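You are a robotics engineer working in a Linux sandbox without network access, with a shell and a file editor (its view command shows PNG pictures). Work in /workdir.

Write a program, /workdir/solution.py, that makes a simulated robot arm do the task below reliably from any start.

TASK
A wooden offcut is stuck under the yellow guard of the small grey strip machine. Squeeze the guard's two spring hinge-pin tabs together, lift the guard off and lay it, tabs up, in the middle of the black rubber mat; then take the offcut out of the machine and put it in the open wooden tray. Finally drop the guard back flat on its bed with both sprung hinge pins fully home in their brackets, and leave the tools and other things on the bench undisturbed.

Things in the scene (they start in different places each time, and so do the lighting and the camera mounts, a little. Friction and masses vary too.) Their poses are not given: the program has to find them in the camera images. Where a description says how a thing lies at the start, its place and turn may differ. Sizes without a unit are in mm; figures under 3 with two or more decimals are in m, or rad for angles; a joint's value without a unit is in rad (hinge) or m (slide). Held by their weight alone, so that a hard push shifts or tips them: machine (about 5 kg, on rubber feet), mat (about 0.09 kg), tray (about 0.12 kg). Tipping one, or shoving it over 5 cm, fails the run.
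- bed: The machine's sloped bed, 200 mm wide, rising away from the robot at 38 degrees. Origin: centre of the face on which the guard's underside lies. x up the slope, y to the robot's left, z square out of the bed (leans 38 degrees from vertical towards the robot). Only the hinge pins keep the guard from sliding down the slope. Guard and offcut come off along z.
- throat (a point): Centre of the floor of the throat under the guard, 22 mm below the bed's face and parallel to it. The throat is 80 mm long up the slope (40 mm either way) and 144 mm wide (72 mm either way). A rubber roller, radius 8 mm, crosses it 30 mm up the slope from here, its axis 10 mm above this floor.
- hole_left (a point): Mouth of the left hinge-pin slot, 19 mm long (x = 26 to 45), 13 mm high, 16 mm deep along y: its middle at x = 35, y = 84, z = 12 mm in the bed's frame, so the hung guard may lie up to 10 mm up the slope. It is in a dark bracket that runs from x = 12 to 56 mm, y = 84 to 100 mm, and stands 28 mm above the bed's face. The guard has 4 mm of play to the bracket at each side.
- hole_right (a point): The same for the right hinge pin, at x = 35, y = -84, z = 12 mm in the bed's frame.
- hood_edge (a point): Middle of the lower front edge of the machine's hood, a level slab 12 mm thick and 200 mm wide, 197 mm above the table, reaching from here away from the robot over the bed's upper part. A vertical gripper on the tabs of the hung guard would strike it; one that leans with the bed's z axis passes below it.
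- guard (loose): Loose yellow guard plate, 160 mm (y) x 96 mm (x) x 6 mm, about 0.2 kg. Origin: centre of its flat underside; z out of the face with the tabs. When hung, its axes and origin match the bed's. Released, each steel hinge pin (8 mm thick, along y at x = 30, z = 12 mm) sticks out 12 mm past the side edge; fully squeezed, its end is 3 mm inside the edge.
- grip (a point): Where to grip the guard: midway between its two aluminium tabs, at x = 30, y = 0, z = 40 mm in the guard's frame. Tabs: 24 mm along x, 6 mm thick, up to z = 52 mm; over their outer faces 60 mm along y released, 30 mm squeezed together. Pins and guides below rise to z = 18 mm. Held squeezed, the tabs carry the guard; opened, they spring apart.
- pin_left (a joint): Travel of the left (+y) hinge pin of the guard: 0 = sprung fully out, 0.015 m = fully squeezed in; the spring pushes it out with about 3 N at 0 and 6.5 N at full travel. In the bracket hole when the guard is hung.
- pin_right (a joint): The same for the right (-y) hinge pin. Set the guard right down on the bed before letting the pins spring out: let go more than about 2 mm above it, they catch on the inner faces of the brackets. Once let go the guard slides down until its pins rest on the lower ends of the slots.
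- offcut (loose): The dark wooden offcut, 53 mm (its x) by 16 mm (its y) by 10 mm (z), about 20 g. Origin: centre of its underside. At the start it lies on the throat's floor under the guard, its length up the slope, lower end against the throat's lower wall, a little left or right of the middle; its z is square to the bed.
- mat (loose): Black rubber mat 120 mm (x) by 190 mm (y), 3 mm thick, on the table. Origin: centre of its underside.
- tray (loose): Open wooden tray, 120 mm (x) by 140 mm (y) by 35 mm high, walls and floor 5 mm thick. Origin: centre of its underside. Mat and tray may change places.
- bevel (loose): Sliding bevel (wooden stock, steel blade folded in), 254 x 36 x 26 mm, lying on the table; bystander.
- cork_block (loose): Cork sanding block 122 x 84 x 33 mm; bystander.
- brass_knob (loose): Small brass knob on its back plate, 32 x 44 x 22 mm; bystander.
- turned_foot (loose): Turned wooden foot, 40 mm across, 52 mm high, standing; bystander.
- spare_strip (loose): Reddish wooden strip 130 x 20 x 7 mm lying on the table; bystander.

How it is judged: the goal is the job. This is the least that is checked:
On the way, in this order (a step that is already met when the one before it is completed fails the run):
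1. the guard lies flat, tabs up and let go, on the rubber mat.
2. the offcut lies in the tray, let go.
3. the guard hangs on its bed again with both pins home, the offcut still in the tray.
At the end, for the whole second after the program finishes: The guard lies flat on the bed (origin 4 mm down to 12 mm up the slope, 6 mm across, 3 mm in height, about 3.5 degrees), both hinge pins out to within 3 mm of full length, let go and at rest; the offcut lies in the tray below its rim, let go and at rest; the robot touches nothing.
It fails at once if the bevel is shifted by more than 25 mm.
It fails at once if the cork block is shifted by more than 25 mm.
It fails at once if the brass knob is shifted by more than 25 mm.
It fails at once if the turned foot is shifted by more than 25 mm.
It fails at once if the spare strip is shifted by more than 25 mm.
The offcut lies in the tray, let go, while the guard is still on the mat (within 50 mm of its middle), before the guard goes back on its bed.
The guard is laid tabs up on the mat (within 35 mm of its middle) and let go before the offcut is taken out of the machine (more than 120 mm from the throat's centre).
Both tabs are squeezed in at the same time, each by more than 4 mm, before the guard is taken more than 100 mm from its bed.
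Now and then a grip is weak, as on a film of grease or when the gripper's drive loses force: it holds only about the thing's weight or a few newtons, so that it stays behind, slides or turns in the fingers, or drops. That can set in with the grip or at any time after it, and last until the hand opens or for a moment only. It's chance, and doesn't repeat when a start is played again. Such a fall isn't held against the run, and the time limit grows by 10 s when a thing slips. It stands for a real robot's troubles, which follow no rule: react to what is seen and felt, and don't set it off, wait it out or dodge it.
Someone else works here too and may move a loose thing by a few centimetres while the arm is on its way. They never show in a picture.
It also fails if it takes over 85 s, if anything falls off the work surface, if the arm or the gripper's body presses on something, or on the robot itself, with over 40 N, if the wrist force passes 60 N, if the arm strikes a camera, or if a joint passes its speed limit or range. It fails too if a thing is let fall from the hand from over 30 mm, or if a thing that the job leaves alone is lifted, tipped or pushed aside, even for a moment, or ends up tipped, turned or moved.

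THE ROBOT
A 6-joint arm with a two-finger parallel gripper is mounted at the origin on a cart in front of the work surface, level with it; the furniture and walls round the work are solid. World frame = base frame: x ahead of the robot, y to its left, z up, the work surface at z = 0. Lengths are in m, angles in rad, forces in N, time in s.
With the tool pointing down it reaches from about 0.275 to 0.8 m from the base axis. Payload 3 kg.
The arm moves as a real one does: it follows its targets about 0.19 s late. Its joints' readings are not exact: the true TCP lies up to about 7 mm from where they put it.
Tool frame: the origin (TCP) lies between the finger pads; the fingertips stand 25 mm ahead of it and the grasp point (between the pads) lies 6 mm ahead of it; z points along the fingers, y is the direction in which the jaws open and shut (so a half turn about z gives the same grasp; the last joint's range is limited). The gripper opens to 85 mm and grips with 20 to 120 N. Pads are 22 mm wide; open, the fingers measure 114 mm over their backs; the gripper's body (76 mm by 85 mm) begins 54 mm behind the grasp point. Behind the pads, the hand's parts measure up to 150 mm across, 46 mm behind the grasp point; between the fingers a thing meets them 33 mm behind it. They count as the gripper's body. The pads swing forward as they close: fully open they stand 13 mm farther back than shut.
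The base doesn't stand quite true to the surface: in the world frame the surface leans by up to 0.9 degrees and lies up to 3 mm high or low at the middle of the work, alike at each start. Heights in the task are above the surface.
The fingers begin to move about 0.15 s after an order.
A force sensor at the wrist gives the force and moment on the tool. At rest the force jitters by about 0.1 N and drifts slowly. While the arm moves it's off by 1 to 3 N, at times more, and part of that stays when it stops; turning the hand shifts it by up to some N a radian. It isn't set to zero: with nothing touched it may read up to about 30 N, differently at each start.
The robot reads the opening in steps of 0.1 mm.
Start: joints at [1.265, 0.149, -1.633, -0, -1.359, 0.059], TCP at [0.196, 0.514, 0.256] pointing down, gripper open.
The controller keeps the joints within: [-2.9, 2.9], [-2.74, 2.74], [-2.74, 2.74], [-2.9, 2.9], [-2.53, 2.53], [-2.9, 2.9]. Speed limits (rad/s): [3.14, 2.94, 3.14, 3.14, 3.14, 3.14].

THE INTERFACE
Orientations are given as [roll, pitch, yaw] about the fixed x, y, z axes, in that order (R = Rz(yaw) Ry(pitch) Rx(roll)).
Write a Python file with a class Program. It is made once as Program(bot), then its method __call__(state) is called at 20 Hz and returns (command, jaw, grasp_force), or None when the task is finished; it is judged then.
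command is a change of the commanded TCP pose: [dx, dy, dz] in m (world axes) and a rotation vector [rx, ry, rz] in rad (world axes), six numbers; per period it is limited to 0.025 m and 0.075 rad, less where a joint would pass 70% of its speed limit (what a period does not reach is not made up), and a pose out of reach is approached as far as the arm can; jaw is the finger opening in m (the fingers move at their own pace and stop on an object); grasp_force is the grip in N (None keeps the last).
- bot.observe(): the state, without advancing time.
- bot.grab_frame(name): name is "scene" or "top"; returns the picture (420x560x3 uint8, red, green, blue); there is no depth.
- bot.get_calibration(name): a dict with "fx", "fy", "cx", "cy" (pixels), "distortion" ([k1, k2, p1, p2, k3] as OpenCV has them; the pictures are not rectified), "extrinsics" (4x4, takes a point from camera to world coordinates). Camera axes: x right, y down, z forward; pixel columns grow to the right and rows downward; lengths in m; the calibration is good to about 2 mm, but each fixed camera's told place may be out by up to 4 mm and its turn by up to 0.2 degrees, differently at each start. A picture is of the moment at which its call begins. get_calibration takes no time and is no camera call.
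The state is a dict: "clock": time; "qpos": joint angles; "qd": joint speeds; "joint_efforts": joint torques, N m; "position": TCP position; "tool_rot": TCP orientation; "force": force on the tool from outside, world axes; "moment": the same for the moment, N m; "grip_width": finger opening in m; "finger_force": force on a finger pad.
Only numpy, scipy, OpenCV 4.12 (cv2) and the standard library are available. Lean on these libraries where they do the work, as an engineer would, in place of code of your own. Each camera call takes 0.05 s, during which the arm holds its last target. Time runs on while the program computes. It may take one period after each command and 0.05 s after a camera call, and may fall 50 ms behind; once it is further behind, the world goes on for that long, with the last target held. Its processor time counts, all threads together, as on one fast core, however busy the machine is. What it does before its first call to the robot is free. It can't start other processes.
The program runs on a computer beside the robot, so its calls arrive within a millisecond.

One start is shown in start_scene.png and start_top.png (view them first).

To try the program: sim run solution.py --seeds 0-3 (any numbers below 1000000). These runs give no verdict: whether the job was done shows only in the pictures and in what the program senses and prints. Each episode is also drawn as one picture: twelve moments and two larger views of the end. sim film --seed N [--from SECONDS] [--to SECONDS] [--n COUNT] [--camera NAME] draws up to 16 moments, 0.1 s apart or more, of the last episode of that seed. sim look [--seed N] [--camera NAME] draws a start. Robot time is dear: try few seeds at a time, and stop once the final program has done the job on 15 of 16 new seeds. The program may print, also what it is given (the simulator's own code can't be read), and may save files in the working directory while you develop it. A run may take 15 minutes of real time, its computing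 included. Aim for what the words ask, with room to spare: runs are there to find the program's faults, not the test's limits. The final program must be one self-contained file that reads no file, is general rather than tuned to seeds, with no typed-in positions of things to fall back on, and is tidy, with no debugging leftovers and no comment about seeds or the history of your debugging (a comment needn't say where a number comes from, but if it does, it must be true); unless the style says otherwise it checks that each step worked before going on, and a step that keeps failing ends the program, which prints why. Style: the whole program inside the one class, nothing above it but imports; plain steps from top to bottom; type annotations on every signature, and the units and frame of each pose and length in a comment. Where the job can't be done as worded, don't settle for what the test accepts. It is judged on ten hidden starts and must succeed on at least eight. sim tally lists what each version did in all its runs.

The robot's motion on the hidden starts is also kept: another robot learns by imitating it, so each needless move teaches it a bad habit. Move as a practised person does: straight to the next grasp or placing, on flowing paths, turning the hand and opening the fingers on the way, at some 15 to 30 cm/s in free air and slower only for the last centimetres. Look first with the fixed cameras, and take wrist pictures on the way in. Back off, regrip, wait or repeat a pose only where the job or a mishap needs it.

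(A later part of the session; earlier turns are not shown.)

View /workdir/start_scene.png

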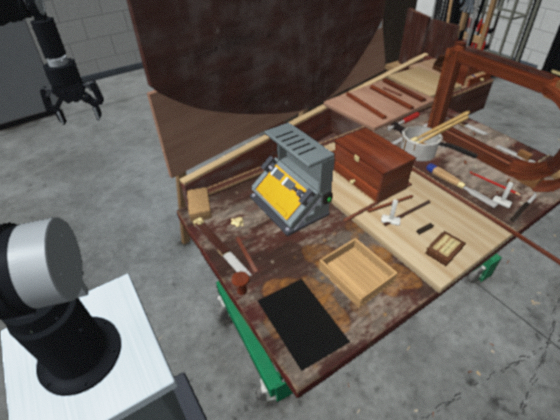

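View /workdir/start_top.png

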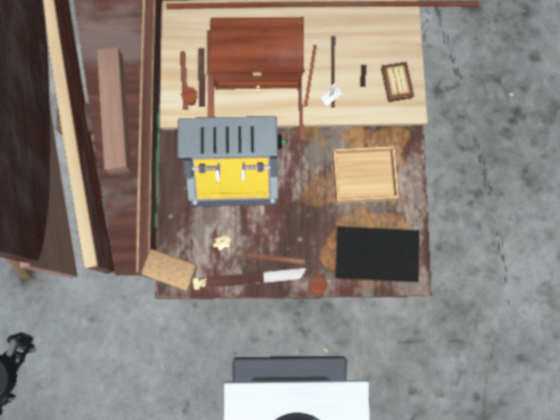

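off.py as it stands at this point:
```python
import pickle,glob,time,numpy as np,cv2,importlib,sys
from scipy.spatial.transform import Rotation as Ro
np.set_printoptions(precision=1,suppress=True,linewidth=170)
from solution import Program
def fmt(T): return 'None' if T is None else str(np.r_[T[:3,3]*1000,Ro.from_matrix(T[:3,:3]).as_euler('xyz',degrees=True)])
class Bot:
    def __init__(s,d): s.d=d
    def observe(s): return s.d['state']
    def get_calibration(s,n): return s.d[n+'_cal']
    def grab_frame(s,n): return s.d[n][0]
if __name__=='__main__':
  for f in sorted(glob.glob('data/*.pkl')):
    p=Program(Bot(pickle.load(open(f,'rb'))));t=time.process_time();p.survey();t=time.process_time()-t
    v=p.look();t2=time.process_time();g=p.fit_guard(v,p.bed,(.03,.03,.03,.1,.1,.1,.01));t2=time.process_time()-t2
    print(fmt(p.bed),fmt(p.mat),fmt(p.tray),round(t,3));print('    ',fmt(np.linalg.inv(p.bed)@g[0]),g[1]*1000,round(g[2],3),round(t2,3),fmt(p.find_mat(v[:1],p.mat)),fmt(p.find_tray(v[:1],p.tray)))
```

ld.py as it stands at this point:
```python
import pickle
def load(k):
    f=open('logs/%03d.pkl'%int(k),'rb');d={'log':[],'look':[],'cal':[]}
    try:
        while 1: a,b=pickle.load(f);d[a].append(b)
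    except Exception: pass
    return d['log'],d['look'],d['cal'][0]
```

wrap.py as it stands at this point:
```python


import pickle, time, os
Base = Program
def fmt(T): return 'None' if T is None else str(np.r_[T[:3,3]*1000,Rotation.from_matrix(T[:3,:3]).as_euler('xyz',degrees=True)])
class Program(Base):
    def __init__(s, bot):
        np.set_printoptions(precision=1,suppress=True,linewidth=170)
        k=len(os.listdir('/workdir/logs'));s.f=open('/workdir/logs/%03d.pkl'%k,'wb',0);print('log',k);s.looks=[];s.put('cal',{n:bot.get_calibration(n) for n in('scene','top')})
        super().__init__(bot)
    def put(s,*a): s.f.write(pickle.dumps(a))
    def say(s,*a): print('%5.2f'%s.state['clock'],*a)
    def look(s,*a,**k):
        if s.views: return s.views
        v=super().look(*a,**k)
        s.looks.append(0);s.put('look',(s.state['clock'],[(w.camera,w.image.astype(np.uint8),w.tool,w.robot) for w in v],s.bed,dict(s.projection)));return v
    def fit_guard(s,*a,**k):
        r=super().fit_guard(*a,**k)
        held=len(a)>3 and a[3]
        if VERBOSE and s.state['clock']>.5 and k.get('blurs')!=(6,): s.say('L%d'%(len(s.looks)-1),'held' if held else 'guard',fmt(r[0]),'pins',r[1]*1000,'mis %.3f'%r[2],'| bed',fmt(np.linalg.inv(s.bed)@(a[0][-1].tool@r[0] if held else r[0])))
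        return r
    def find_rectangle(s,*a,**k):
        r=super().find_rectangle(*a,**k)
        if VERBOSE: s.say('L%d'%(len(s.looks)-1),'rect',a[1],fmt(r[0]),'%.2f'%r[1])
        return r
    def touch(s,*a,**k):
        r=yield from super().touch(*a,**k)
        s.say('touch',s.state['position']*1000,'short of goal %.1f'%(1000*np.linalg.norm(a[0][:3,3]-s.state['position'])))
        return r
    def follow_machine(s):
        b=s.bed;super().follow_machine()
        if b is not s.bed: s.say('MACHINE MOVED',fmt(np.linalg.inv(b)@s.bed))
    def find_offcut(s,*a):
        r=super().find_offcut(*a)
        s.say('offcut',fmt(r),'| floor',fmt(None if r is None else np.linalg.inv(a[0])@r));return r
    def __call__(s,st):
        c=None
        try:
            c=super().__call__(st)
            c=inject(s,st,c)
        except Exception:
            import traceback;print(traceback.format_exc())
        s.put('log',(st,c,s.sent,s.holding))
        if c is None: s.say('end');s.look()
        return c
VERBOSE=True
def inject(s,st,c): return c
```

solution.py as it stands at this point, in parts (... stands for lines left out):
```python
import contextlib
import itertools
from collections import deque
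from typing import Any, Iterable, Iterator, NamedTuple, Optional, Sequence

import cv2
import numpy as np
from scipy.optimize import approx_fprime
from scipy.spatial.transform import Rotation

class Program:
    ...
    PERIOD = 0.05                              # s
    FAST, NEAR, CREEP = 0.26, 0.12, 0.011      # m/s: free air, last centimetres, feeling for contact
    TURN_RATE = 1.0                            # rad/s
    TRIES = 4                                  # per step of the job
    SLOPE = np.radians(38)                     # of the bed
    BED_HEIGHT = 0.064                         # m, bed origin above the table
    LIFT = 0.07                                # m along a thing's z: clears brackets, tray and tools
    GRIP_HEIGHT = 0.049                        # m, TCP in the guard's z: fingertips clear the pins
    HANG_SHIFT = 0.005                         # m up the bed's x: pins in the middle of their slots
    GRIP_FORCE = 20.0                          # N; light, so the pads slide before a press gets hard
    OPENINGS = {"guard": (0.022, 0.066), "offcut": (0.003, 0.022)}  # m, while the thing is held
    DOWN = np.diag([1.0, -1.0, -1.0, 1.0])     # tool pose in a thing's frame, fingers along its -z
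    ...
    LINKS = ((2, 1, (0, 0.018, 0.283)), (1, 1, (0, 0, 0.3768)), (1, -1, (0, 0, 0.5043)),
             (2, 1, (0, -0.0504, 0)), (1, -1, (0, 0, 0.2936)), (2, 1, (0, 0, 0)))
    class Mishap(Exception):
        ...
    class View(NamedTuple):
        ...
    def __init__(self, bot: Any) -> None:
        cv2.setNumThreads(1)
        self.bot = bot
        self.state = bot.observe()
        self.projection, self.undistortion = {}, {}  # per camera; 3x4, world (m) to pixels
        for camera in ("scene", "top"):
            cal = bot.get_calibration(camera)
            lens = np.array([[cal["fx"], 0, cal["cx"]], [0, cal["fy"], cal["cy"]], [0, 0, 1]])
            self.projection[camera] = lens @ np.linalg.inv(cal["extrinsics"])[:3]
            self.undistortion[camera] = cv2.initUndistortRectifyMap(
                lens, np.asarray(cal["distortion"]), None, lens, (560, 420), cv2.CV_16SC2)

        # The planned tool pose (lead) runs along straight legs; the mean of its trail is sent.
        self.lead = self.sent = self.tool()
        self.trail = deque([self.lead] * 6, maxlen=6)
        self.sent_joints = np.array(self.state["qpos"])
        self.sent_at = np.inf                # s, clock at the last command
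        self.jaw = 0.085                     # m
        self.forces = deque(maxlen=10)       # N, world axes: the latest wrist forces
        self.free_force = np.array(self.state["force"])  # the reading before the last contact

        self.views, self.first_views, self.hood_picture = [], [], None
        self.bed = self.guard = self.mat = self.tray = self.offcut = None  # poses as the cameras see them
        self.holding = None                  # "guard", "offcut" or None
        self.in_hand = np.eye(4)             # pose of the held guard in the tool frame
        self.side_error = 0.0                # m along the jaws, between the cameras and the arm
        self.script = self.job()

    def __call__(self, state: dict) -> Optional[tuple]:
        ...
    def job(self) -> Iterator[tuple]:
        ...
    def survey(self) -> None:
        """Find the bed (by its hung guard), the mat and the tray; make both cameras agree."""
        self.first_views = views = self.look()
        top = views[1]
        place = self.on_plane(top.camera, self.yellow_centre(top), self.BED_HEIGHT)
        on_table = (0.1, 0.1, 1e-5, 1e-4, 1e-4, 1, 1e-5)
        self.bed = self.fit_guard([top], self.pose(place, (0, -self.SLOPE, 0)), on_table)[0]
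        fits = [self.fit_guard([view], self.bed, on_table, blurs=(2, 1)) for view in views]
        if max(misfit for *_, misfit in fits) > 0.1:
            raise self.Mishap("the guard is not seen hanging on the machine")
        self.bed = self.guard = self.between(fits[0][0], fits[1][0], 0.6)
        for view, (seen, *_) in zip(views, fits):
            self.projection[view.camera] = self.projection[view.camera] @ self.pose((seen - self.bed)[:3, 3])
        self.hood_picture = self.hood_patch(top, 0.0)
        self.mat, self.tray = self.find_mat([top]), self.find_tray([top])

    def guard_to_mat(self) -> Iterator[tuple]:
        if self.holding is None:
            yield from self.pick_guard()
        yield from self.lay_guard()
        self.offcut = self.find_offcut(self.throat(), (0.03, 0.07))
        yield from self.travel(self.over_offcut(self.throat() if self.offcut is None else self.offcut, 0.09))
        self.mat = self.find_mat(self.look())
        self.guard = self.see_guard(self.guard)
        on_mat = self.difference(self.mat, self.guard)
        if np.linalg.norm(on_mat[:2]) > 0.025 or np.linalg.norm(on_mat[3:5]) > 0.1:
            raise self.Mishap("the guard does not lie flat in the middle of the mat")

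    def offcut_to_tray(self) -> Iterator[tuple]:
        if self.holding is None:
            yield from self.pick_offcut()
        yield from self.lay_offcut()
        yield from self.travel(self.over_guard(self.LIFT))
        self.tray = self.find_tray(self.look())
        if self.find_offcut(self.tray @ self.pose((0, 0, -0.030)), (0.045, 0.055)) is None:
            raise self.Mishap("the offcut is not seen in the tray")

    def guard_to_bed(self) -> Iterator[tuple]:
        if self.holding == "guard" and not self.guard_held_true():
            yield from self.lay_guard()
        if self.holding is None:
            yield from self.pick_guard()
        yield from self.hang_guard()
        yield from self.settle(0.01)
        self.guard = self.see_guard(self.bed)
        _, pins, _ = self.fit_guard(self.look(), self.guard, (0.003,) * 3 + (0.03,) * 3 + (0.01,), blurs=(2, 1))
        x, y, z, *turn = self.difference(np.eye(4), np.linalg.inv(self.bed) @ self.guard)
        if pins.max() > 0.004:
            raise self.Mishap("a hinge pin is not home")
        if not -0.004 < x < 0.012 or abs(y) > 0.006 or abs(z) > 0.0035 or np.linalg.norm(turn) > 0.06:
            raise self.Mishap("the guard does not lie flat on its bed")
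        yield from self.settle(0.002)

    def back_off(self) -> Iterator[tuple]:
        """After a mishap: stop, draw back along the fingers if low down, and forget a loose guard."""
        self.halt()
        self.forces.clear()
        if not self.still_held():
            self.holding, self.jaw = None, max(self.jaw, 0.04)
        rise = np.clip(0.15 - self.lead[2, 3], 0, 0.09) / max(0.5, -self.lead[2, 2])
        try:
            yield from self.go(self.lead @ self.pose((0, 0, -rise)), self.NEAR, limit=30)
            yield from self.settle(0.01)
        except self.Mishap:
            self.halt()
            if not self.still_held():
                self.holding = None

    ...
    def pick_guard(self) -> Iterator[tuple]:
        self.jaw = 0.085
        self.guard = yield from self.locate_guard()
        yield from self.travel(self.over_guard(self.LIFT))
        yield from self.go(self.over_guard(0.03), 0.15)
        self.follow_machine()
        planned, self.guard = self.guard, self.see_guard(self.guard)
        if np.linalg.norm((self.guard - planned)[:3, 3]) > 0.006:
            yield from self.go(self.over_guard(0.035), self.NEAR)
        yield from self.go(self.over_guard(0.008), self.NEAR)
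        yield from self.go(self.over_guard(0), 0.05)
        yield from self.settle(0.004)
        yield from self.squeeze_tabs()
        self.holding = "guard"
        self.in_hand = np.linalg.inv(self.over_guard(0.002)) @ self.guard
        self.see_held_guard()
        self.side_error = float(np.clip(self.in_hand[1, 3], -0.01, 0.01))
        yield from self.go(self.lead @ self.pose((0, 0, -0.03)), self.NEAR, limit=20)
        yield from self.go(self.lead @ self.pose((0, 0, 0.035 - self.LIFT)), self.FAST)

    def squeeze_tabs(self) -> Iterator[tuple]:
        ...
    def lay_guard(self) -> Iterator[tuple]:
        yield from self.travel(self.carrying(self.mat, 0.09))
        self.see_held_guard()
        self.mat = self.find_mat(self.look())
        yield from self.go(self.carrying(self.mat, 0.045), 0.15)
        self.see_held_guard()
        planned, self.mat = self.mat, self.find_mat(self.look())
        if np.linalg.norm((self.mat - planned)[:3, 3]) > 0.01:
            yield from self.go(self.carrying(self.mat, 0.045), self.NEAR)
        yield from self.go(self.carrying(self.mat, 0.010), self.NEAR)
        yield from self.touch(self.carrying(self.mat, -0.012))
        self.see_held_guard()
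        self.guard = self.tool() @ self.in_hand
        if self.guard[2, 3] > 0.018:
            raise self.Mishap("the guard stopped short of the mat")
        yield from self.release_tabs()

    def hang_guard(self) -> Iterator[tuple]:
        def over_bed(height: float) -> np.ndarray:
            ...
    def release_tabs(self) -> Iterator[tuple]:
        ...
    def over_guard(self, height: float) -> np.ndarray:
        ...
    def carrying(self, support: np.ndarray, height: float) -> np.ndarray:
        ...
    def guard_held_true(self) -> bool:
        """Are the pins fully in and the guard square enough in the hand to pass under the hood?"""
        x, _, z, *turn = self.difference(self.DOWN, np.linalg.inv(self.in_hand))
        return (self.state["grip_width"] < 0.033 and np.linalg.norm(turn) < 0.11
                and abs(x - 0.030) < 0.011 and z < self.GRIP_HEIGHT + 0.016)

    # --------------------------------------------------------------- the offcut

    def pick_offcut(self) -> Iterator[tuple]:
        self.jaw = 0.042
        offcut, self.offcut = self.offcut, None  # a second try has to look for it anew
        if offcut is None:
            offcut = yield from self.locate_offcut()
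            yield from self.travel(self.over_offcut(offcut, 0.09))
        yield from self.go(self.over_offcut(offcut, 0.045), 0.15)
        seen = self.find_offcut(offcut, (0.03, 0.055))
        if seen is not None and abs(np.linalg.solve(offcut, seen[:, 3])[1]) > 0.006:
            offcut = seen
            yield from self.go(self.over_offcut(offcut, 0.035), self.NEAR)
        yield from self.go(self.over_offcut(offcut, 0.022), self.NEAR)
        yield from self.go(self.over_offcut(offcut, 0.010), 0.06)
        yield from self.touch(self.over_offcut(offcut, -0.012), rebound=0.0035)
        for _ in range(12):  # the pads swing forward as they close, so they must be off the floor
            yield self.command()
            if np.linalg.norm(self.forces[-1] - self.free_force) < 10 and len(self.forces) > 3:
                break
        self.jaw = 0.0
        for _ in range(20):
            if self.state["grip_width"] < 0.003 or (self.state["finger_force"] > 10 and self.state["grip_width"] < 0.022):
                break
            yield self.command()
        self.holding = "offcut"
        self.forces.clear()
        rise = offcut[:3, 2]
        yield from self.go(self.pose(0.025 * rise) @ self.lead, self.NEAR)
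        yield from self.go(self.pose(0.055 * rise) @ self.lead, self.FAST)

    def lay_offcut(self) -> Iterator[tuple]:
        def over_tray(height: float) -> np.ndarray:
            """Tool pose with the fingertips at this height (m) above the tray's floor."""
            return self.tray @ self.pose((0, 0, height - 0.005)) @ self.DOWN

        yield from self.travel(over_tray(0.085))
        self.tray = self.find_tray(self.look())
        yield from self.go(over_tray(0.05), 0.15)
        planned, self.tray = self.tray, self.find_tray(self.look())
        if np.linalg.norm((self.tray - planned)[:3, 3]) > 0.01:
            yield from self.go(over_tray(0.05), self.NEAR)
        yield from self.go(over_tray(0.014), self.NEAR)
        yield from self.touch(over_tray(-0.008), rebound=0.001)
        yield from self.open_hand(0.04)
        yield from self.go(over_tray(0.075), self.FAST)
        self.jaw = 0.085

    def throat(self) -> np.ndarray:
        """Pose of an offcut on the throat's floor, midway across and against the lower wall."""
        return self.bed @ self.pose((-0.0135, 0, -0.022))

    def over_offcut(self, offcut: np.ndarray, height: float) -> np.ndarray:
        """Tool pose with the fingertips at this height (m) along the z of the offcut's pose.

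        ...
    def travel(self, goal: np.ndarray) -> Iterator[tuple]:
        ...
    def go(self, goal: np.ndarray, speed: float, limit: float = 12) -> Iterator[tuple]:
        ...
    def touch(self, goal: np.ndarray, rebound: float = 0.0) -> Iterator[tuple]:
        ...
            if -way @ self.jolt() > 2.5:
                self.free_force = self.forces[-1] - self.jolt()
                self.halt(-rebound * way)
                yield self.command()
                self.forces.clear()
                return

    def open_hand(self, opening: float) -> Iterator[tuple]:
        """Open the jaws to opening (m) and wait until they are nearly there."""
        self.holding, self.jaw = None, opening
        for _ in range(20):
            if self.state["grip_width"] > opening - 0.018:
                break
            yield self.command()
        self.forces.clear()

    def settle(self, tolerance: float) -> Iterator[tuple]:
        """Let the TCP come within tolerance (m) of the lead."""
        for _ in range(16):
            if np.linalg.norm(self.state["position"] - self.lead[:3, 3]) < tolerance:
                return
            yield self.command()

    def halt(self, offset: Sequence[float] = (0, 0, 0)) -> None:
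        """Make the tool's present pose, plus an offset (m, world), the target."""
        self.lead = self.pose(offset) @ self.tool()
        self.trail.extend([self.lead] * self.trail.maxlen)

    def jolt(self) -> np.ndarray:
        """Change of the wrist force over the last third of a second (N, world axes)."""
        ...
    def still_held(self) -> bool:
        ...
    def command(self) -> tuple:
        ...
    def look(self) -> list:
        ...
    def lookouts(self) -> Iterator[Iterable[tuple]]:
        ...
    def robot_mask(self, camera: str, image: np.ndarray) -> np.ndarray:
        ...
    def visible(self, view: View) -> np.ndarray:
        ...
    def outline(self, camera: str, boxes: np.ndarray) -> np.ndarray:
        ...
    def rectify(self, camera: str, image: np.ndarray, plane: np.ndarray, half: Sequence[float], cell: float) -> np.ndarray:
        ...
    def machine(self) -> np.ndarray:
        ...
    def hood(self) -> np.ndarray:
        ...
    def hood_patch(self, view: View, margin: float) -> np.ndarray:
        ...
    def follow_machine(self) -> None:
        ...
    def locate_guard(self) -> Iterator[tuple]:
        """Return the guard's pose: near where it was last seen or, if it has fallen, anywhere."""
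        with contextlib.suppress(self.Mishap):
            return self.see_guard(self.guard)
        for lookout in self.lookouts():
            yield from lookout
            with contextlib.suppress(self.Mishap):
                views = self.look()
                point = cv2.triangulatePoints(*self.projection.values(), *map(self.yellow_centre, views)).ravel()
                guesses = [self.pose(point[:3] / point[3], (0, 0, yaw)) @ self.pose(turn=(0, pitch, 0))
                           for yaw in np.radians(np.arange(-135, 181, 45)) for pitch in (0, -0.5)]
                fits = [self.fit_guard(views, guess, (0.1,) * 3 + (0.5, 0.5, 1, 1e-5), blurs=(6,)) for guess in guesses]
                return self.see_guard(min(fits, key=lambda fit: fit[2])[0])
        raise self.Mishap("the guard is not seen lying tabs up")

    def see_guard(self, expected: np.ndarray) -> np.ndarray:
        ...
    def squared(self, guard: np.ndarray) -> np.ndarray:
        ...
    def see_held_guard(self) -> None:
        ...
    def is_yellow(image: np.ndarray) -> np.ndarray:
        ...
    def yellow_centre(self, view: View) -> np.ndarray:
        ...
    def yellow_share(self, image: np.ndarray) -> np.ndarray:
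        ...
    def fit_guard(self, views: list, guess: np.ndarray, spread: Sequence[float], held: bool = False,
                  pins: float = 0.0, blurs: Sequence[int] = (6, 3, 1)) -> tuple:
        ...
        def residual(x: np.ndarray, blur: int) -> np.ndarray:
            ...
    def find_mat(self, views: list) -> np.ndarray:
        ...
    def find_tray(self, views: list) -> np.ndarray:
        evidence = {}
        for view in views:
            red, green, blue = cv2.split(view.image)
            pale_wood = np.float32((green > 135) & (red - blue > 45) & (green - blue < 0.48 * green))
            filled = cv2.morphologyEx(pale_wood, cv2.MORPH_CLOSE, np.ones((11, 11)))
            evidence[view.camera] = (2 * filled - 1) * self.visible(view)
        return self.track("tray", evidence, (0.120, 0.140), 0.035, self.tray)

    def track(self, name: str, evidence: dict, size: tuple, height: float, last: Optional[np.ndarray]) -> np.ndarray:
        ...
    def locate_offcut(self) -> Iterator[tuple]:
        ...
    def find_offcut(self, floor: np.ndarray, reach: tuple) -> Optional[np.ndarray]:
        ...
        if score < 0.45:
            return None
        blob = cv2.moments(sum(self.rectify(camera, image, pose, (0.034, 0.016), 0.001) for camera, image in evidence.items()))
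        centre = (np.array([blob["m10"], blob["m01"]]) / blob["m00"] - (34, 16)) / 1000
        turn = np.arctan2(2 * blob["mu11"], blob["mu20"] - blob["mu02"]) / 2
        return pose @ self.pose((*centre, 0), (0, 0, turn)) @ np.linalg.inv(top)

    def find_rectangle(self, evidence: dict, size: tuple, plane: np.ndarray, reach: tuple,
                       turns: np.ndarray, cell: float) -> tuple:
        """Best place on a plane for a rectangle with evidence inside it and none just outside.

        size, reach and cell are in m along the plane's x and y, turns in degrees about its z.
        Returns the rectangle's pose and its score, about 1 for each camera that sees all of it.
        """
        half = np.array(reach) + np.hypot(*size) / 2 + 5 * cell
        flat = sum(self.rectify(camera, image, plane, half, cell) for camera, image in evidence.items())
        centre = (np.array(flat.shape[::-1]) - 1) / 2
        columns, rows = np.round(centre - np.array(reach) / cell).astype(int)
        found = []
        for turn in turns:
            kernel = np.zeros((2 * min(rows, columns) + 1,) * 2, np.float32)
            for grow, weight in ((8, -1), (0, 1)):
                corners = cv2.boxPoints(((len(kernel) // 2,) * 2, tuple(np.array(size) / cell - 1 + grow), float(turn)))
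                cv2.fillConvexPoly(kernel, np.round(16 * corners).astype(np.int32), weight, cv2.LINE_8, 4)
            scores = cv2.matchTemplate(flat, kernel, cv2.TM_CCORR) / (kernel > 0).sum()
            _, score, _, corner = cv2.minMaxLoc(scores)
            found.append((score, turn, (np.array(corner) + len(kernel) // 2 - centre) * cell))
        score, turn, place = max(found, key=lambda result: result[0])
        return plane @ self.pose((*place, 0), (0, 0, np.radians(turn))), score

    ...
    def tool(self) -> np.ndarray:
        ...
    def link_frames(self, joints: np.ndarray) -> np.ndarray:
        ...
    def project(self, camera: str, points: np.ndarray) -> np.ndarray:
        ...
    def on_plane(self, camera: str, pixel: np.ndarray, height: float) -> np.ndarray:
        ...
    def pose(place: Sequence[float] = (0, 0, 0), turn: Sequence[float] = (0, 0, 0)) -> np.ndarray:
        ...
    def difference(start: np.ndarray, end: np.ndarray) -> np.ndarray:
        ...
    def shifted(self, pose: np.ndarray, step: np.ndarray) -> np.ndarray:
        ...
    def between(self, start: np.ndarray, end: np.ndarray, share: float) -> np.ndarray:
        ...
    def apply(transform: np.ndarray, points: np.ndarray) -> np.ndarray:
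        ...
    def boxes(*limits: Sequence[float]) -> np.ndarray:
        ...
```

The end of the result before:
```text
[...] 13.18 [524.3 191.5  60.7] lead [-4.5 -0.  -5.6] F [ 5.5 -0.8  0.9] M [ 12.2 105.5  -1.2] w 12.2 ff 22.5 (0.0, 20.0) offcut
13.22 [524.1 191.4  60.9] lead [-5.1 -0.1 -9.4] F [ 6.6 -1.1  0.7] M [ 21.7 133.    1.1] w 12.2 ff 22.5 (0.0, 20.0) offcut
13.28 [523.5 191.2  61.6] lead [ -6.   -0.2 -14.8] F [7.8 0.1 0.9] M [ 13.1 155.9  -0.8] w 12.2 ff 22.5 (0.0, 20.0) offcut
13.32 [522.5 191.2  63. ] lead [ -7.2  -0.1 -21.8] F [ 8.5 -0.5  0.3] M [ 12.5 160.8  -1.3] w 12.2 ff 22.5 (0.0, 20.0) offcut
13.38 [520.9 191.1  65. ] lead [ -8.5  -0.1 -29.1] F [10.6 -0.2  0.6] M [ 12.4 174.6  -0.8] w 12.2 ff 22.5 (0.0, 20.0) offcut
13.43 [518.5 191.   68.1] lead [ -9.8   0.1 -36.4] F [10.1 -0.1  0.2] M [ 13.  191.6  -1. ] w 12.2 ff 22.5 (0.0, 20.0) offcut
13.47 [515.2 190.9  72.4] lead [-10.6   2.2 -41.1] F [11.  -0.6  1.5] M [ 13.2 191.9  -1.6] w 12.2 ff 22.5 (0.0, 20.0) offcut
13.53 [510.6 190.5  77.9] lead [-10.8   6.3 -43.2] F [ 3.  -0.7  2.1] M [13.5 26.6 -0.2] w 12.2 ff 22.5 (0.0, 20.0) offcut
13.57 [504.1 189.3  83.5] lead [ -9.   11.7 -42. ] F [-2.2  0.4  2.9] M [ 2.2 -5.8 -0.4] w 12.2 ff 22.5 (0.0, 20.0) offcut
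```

```bash
cd /workdir; python3 - <<'E'
s=open('solution.py').read()
def rep(a,b):
    global s
    assert s.count(a)==1,(s.count(a),a); s=s.replace(a,b)
def cut(a,b,new):
    global s
    i=s.index(a);j=s.index(b,i);s=s[:i]+new+s[j:]
rep("""        self.views, self.first_views, self.hood_picture = [], [], None
""","""        self.views = []
        self.background, self.tray_colour, self.hood_picture = {}, {}, None  # for later comparison
""")
rep("self.first_views = views = self.look()","views = self.look()")
rep("""        self.mat, self.tray = self.find_mat([top]), self.find_tray([top])
""","""        self.mat, self.tray = self.find_mat([top]), self.find_tray([top])
        for view in views:
            self.background[view.camera] = view.image.copy()
            floor = self.rectify(view.camera, view.image, self.tray_floor(), (0.025, 0.025), 0.005)
            self.tray_colour[view.camera] = np.median(floor, axis=(0, 1))
""")
rep("""middle of the mat")

""","""middle of the mat")
        self.refresh_background()

""")
cut("    def offcut_to_tray","    def guard_to_bed",'''    def offcut_to_tray(self) -> Iterator[tuple]:
        if self.holding is None:
            if self.offcut is None:
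                self.offcut = yield from self.locate_offcut()
                if self.in_tray(self.offcut):
                    return
                yield from self.travel(self.over_offcut(self.offcut, 0.09))
            yield from self.pick_offcut()
        yield from self.lay_offcut()
        # The fingers clear the view of the tray's floor just as the hand sets off for the guard.
        way = self.difference(self.lead, self.over_guard(self.LIFT))
        yield from self.go(self.shifted(self.lead, way * 0.065 / np.linalg.norm(way[:3])), self.FAST)
        if self.find_offcut(self.tray_floor(), (0.035, 0.04)) is None:
            raise self.Mishap("the offcut is not seen in the tray")

''')
cut("    def pick_offcut","    def throat",'''    def pick_offcut(self) -> Iterator[tuple]:
        offcut, self.offcut = self.offcut, None  # another try has to look for it anew
        self.jaw = 0.048
        yield from self.go(self.over_offcut(offcut, 0.045), 0.15)
        seen = self.find_offcut(offcut, (0.03, 0.055))
        if seen is not None and abs(np.linalg.solve(offcut, seen[:, 3])[1]) > 0.007:
            offcut = seen
            yield from self.go(self.over_offcut(offcut, 0.035), self.NEAR)
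        yield from self.go(self.over_offcut(offcut, 0.020), self.NEAR)
        yield from self.go(self.over_offcut(offcut, 0.007), 0.05)
        yield from self.go(self.over_offcut(offcut, 0.005), self.CREEP)
        self.jaw = 0.031  # from here on the closing pads hardly swing forward into the floor
        yield from self.touch(self.over_offcut(offcut, -0.012), rebound=0.003)
        yield from self.wait(0.15)
        self.jaw = 0.0
        yield from self.wait(1.0, lambda: self.state["grip_width"] < 0.017)
        yield from self.wait(0.05)
        self.holding = "offcut"
        self.halt()
        self.forces.clear()
        yield from self.go(self.pose(offcut[:3, :3] @ (0.002, 0, 0.025)) @ self.lead, self.NEAR, limit=40)
        yield from self.go(self.pose(offcut[:3, :3] @ (0, 0, 0.055)) @ self.lead, self.FAST, limit=40)

    def lay_offcut(self) -> Iterator[tuple]:
        def over_tray(height: float) -> np.ndarray:
            """Tool pose with the fingertips at this height (m) above the tray's floor."""
            return self.tray_floor() @ self.pose((0, 0, height + 0.025)) @ self.DOWN

        yield from self.travel(over_tray(0.085))
        self.tray = self.find_tray(self.look())
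        yield from self.go(over_tray(0.05), 0.15)
        planned, self.tray = self.tray, self.find_tray(self.look())
        if self.tray is not planned:
            yield from self.go(over_tray(0.05), self.NEAR)
        yield from self.go(over_tray(0.022), self.NEAR)
        yield from self.go(over_tray(0.010), 0.06)
        yield from self.touch(over_tray(-0.008), rebound=0.001)
        yield from self.open_hand(0.036)
        yield from self.go(over_tray(0.085), self.FAST)

    def tray_floor(self) -> np.ndarray:
        """Pose of the middle of the tray's floor."""
        return self.tray @ self.pose((0, 0, -0.030))

    def in_tray(self, offcut: np.ndarray) -> bool:
        return bool((np.abs(np.linalg.solve(self.tray_floor(), offcut[:, 3])[:3]) < (0.05, 0.06, 0.02)).all())

''')
cut("    def open_hand","    def halt",'''    def open_hand(self, opening: float) -> Iterator[tuple]:
        """Open the jaws to opening (m) and wait until they are nearly there."""
        self.holding, self.jaw = None, opening
        yield from self.wait(1.0, lambda: self.state["grip_width"] > opening - 0.018)
        self.forces.clear()

    def settle(self, tolerance: float) -> Iterator[tuple]:
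        """Let the TCP come within tolerance (m) of the lead."""
        yield from self.wait(0.8, lambda: np.linalg.norm(self.state["position"] - self.lead[:3, 3]) < tolerance)

    def wait(self, seconds: float, done: Callable[[], bool] = lambda: False) -> Iterator[tuple]:
        """Keep the lead where it is until done, for this long at most."""
        for _ in range(round(seconds / self.PERIOD)):
            if done():
                return
            yield self.command()

''')
rep("Any, Iterable","Any, Callable, Iterable")
rep("if np.linalg.norm((self.mat - planned)[:3, 3]) > 0.01:","if self.mat is not planned:")
rep("self.carrying(self.mat, 0.010), self.NEAR)","self.carrying(self.mat, 0.020), self.NEAR)\n        yield from self.go(self.carrying(self.mat, 0.006), 0.06)")
rep("""        self.guard = yield from self.locate_guard()
        yield from self.travel(self.over_guard(self.LIFT))
""","""        if self.guard_in_doubt:
            self.guard, self.guard_in_doubt = (yield from self.locate_guard()), False
        yield from self.travel(self.over_guard(self.LIFT))
""")
rep("""        self.holding = None                  # "guard\"""","""        self.guard_in_doubt = False
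        self.holding = None                  # "guard\"""")
rep("""        self.halt()
        self.forces.clear()
        if not self.still_held():
""","""        self.halt()
        self.forces.clear()
        self.guard_in_doubt = True
        if not self.still_held():
""")
rep("draw back along the fingers if low down, and forget a loose guard.","and draw back along the fingers if the hand is low down.")
cut("            pale_wood =","    def find_rectangle",'''            colour = self.tray_colour.get(view.camera, (200, 165, 125))
            pale_wood = (green > 0.8 * colour[1]) & (red - blue > 0.7 * (colour[0] - colour[2])) & (blue > 0.52 * green)
            filled = cv2.morphologyEx(np.float32(pale_wood), cv2.MORPH_CLOSE, np.ones((11, 11)))
            evidence[view.camera] = (2 * filled - 1) * self.visible(view)
        return self.track("tray", evidence, (0.120, 0.140), 0.035, self.tray)

    def track(self, name: str, evidence: dict, size: tuple, height: float, last: Optional[np.ndarray]) -> np.ndarray:
        """Pose of a level rectangle (size and height in m): anywhere at first, later near the last pose.

        The last pose itself is returned unless another one fits clearly better.
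        """
        if last is None:
            plane = self.pose((0.5, 0, height))
            pose, score = self.find_rectangle(evidence, size, plane, (0.28, 0.38), np.arange(-90, 90, 5), 0.003)
            if score < 0.7:
                raise self.Mishap(f"the {name} is not in sight")
            return pose
        pose, score = self.find_rectangle(evidence, size, last, (0.054, 0.054), np.arange(-20, 21, 5), 0.003)
        unmoved = self.find_rectangle(evidence, size, last, (0.006, 0.006), [0], 0.003)[1]
        return pose if score > max(0.3, unmoved + 0.07) else last

    def refresh_background(self) -> None:
        """Note how the bench round the machine looks now, so that a fallen offcut will stand out."""
        machine = self.apply(self.machine(), self.boxes((-60, 98, -103, 103, -40, 80)))
        for view in self.look():
            clear = (view.robot | self.outline(view.camera, machine)) == 0
            self.background[view.camera][clear] = view.image[clear]

    def locate_offcut(self) -> Iterator[tuple]:
        """Return the offcut's pose: in the tray, in the throat or fallen on the bench."""
        for lookout in self.lookouts():
            yield from lookout
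            self.tray = self.find_tray(self.look())
            for floor, reach, least in ((self.tray_floor(), (0.045, 0.055), 0.5), (self.throat(), (0.03, 0.07), 0.5),
                                        (self.pose((0.5, 0, 0.002)), (0.22, 0.35), 0.9)):
                offcut = self.find_offcut(floor, reach, least)
                if offcut is not None:
                    return offcut
        raise self.Mishap("the offcut is not in sight")

    def find_offcut(self, floor: np.ndarray, reach: tuple, least_score: float = 0.45) -> Optional[np.ndarray]:
        """Pose of the offcut on the xy plane of a floor's pose, within reach (m; x, y) of its origin."""
        roller = self.apply(self.bed, self.boxes((20, 42, -74, 74, -22, -2)))
        evidence = {}
        for view in self.look():
            red, green, blue = cv2.split(cv2.blur(view.image, (3, 3)))
            brown = cv2.dilate(np.uint8((green < 80) & (red - blue > 4)), np.ones((5, 5)))
            new = np.abs(cv2.blur(view.image - self.background[view.camera], (3, 3))).sum(axis=2) > 24
            dark_wood = brown * new * (view.image[..., 1] < 115)
            evidence[view.camera] = dark_wood * self.visible(view) * (1 - self.outline(view.camera, roller))
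        top = self.pose((0, 0, 0.008))
        pose, score = self.find_rectangle(evidence, (0.053, 0.016), floor @ top, reach, np.arange(-75, 91, 15), 0.002)
        if score < least_score:
            return None
        blob = cv2.moments(sum(self.rectify(camera, image, pose, (0.034, 0.016), 0.001) for camera, image in evidence.items()))
        centre = (np.array([blob["m10"], blob["m01"]]) / blob["m00"] - (34, 16)) / 1000
        turn = np.arctan2(2 * blob["mu11"], blob["mu20"] - blob["mu02"]) / 2
        return pose @ self.pose((*centre, 0), (0, 0, turn)) @ np.linalg.inv(top)

''')
rep("turns: np.ndarray, cell","turns: Iterable[float], cell")
open('solution.py','w').write(s)
s=open('wrap.py').read()
s=s.replace("k=len(os.listdir('/workdir/logs'));s.f=open('/workdir/logs/%03d.pkl'%k,'wb',0);","k,s.f=newlog();")
s=s.replace("class Program(Base)","""def newlog():
    for k in range(1,999):
        try: return k,open('/workdir/logs/%03d.pkl'%k,'xb',0)
        except FileExistsError: pass
class Program(Base)""")
s=s.replace("if VERBOSE: s.say('L%d'%(len(s.looks)-1),'rect'","if VERBOSE and len(a[4])>1: s.say('L%d'%(len(s.looks)-1),'rect'")
open('wrap.py','w').write(s)
E
cat > replay.py <<'E'
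from off import *
from ld import load
class RB:
    def __init__(s,st,cal): s.st,s.cal=st,cal
    def observe(s): return s.st
    def get_calibration(s,n): return s.cal[n]
def replay(k):
    log,L,cal=load(k);p=Program(RB(log[0][0],cal));p.e=[];o=p.find_rectangle
    def fr(*a):
        r=o(*a);p.e.append(r);return r
    p.find_rectangle=fr
    for i,l in enumerate(L):
        p.state=min((x[0] for x in log),key=lambda s:abs(s['clock']-l[0]))
        p.views=[p.View(n,im.astype(np.float32),t,m) for n,im,t,m in l[1]];p.e.clear()
        if i==0:p.survey()
        yield i,p
if __name__=='__main__':
  rng=np.random.default_rng(0)
  for k in sys.argv[1:]:
    for i,p in replay(k):
        if i==7:p.refresh_background()
        if i<5 or i>15:continue
        t0=p.tray;t=p.find_tray(p.views);a=rng.uniform(0,7);p.tray=t0@p.pose((.03*np.cos(a),.03*np.sin(a),0),(0,0,.1));t2=p.find_tray(p.views);p.tray=t0
        o=[]
        for fl,re in((p.throat(),(.03,.07)),(p.tray_floor(),(.045,.055)),(p.pose((.5,0,.002)),(.22,.35))):
            r=p.find_offcut(fl,re);d=None if r is None else p.difference(np.eye(4),np.linalg.inv(fl)@r)[[0,1,5]]*[1e3,1e3,57.3];o.append('%.2f %s'%(p.e[-1][1],d))
        print(k,i,'tray',(t-t0)[:2,3]*1e3,(t2-t0)[:2,3]*1e3,'%.2f'%p.e[0][1],'|',' | '.join(o))
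E
python3 replay.py 3 4 5 6
```

```text
3 5 tray [0. 0.] [-1.  -4.3] 1.60 | 1.25 [-1.1 -0.8 -4.8] | 0.00 None | 0.55 [ 81.9 152.8  21.4]
3 6 tray [0. 0.] [-0.4 -0.8] 2.66 | 0.80 [ 9.1 -0.9 -8.2] | 0.00 None | 0.58 [ 68.8 119.5 -12.2]
3 7 tray [0. 0.] [-0.2 -3.5] 2.66 | 0.73 [ 8.9 -2.8  7.2] | 0.00 None | 0.48 [ 92.7 155.2  35.2]
3 8 tray [0. 0.] [ 0.2 -2.5] 1.33 | 0.00 None | 0.00 None | 0.33 None
3 9 tray [0. 0.] [-0.5 -4.2] 1.14 | 0.00 None | 0.00 None | 0.39 None
3 10 tray [-3. -9.] [-2.1 -9.1] 1.42 | 0.00 None | 0.77 [-14.6 -15.8  -6.2] | 0.78 [ -70.5 -203.4   -6.2]
3 11 tray [-3. -9.] [ -0.1 -10.4] 1.54 | 0.00 None | 0.77 [-14.4 -15.9  -6.4] | 0.78 [ -70.3 -203.4   -6.4]
3 12 tray [-3. -9.] [  0.8 -10.7] 1.71 | 0.00 None | 0.77 [-14.5 -15.8  -6.2] | 0.79 [ -70.4 -203.4   -6.2]
3 13 tray [-3. -9.] [ -0.3 -10.1] 2.68 | 0.00 None | 1.32 [-13.7 -14.6  -5.7] | 1.41 [ -69.9 -202.9   -6. ]
3 14 tray [-3. -9.] [  0.6 -10.1] 2.68 | 0.00 None | 1.33 [-13.8 -14.6  -5.6] | 1.42 [ -70.  -202.9   -5.9]
3 15 tray [-3. -9.] [ 0.4 -9.7] 2.69 | 0.00 None | 1.32 [-13.6 -14.5  -6. ] | 1.41 [ -69.9 -202.9   -6.3]
4 5 tray [0. 0.] [-2.6 -3. ] 1.73 | 1.30 [-1.7 -8.8 -4.4] | 0.02 None | 0.99 [ 100.6 -260.1   -2. ]
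4 6 tray [0. 0.] [-4.7 -3.1] 1.73 | 1.30 [-1.7 -8.8 -4.5] | 0.04 None | 0.97 [ 124.8 -260.     2.9]
4 7 tray [0. 0.] [-2.9 -2.5] 2.34 | 0.73 [ 9.8 -9.3 -5.3] | 0.00 None | 0.55 [ 88.3 162.6  -8.1]
4 8 tray [0. 0.] [-2.9 -2.3] 2.38 | 0.77 [  8.6 -10.8   7.6] | 0.00 None | 0.51 [113.1 201.7  36.4]
4 9 tray [0. 0.] [-2.2 -0.3] 1.29 | 0.00 None | 0.00 None | 0.04 None
4 10 tray [0. 0.] [-1.5 -1.3] 1.10 | 0.00 None | 0.08 None | 0.17 None
4 11 tray [0. 0.] [-4.4 -1.5] 1.44 | 0.00 None | 0.83 [ -7.3 -15.3   0.2] | 0.80 [ -91.9 -215.4    5.2]
4 12 tray [0. 0.] [-2.9 -3.3] 1.65 | 0.00 None | 0.83 [ -7.2 -15.2  -0. ] | 0.81 [ -91.9 -215.4    5. ]
4 13 tray [0. 0.] [-4.6 -1.5] 1.77 | 0.00 None | 1.31 [ -8.9 -15.2  -1.5] | 1.27 [ -93.8 -216.2    4.1]
4 14 tray [0. 0.] [-3.1 -0.6] 2.53 | 0.02 None | 1.44 [ -7.8 -14.9  -0.5] | 1.40 [ -92.8 -215.9    4.7]
4 15 tray [0. 0.] [-2.4 -0.6] 2.56 | 0.00 None | 1.41 [ -7.6 -14.8  -0.7] | 1.38 [ -92.6 -215.8    4.5]
5 5 tray [0. 0.] [-0.6  0.1] 1.71 | 1.42 [-1.8  9.2 -3.8] | 0.00 None | 0.62 [ 74.1 343.5   1.9]
5 6 tray [0. 0.] [ 1.  -1.7] 1.69 | 1.43 [-1.7  9.2 -3.9] | 0.00 None | 0.57 [ 76.2 239.3  33.4]
5 7 tray [0. 0.] [0.3 0.8] 2.63 | 0.57 [ 6.6  9.2 -3.3] | 0.00 None | 0.53 [ 63.4 202.9   7.9]
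5 8 tray [0. 0.] [1.3 1.1] 2.63 | 0.41 None | 0.00 None | 0.42 None
5 9 tray [0. 0.] [ 1. -1.] 1.33 | 0.00 None | 0.00 None | 0.24 None
5 10 tray [0. 0.] [-0.2 -1.1] 1.17 | 0.00 None | 0.27 None | 0.31 None
5 11 tray [  4.3 -14.7] [  5.3 -14.3] 1.46 | 0.00 None | 0.13 None | 0.58 [ -76.  -240.9    4.7]
5 12 tray [  4.3 -14.7] [  3.9 -13.5] 1.67 | 0.00 None | 0.21 None | 1.19 [ -76.5 -242.6    4.3]
5 13 tray [  4.3 -14.7] [  5.9 -14.1] 1.80 | 0.00 None | 0.22 None | 1.21 [ -76.2 -242.6    4.4]
5 14 tray [  4.3 -14.7] [  3.8 -14.7] 2.67 | 0.00 None | 0.26 None | 1.21 [ -76.4 -242.5    4.6]
5 15 tray [  4.3 -14.7] [  4.4 -13. ] 2.68 | 0.01 None | 0.28 None | 1.20 [ -76.3 -242.6    4.6]
6 5 tray [0. 0.] [1.  0.9] 1.12 | 0.95 [-9.5  6.1 -1.7] | 0.00 None | 0.91 [-124.5 -240.7   95.6]
6 6 tray [0. 0.] [2.6 2.6] 1.14 | 1.15 [-8.3  5.9 -3.2] | 0.00 None | 0.90 [-124.4 -240.7   95.8]
6 7 tray [0. 0.] [ 0.7 -0.6] 2.24 | 0.64 [ 2.6  6.9 -6.5] | 0.00 None | 0.60 [ 39.3 195.5  -0.5]
6 8 tray [0. 0.] [0.3 1.3] 2.30 | 0.95 [4.2 3.8 4.2] | 0.00 None | 0.46 [ 62.7 231.1  47.2]
6 9 tray [0. 0.] [-0.5  1.3] 0.92 | 0.00 None | 0.00 None | 0.24 None
6 10 tray [0. 0.] [-0.5  1.6] 0.91 | 0.00 None | 0.24 None | 0.24 None
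6 11 tray [0. 0.] [-3.8 -4.2] 0.48 | 0.00 None | 0.00 None | 0.00 None
6 12 tray [0. 0.] [-3.5 -3. ] 0.53 | 0.00 None | 0.00 None | 0.00 None
6 13 tray [0. 0.] [1.4 1.2] 1.79 | 0.00 None | 0.78 [ 0.1 -2.7 -2.9] | 0.78 [105.9 -77.5  -1.1]
6 14 tray [0. 0.] [2.8 0.4] 1.49 | 0.00 None | 0.63 [-3.9 -2.1 -0.6] | 0.63 [101.7 -77.3  -0.6]
6 15 tray [0. 0.] [ 1.9 -0.8] 1.31 | 0.00 None | 0.64 [-3.5 -2.2 -1.2] | 0.64 [102.1 -77.4  -1.2]
```

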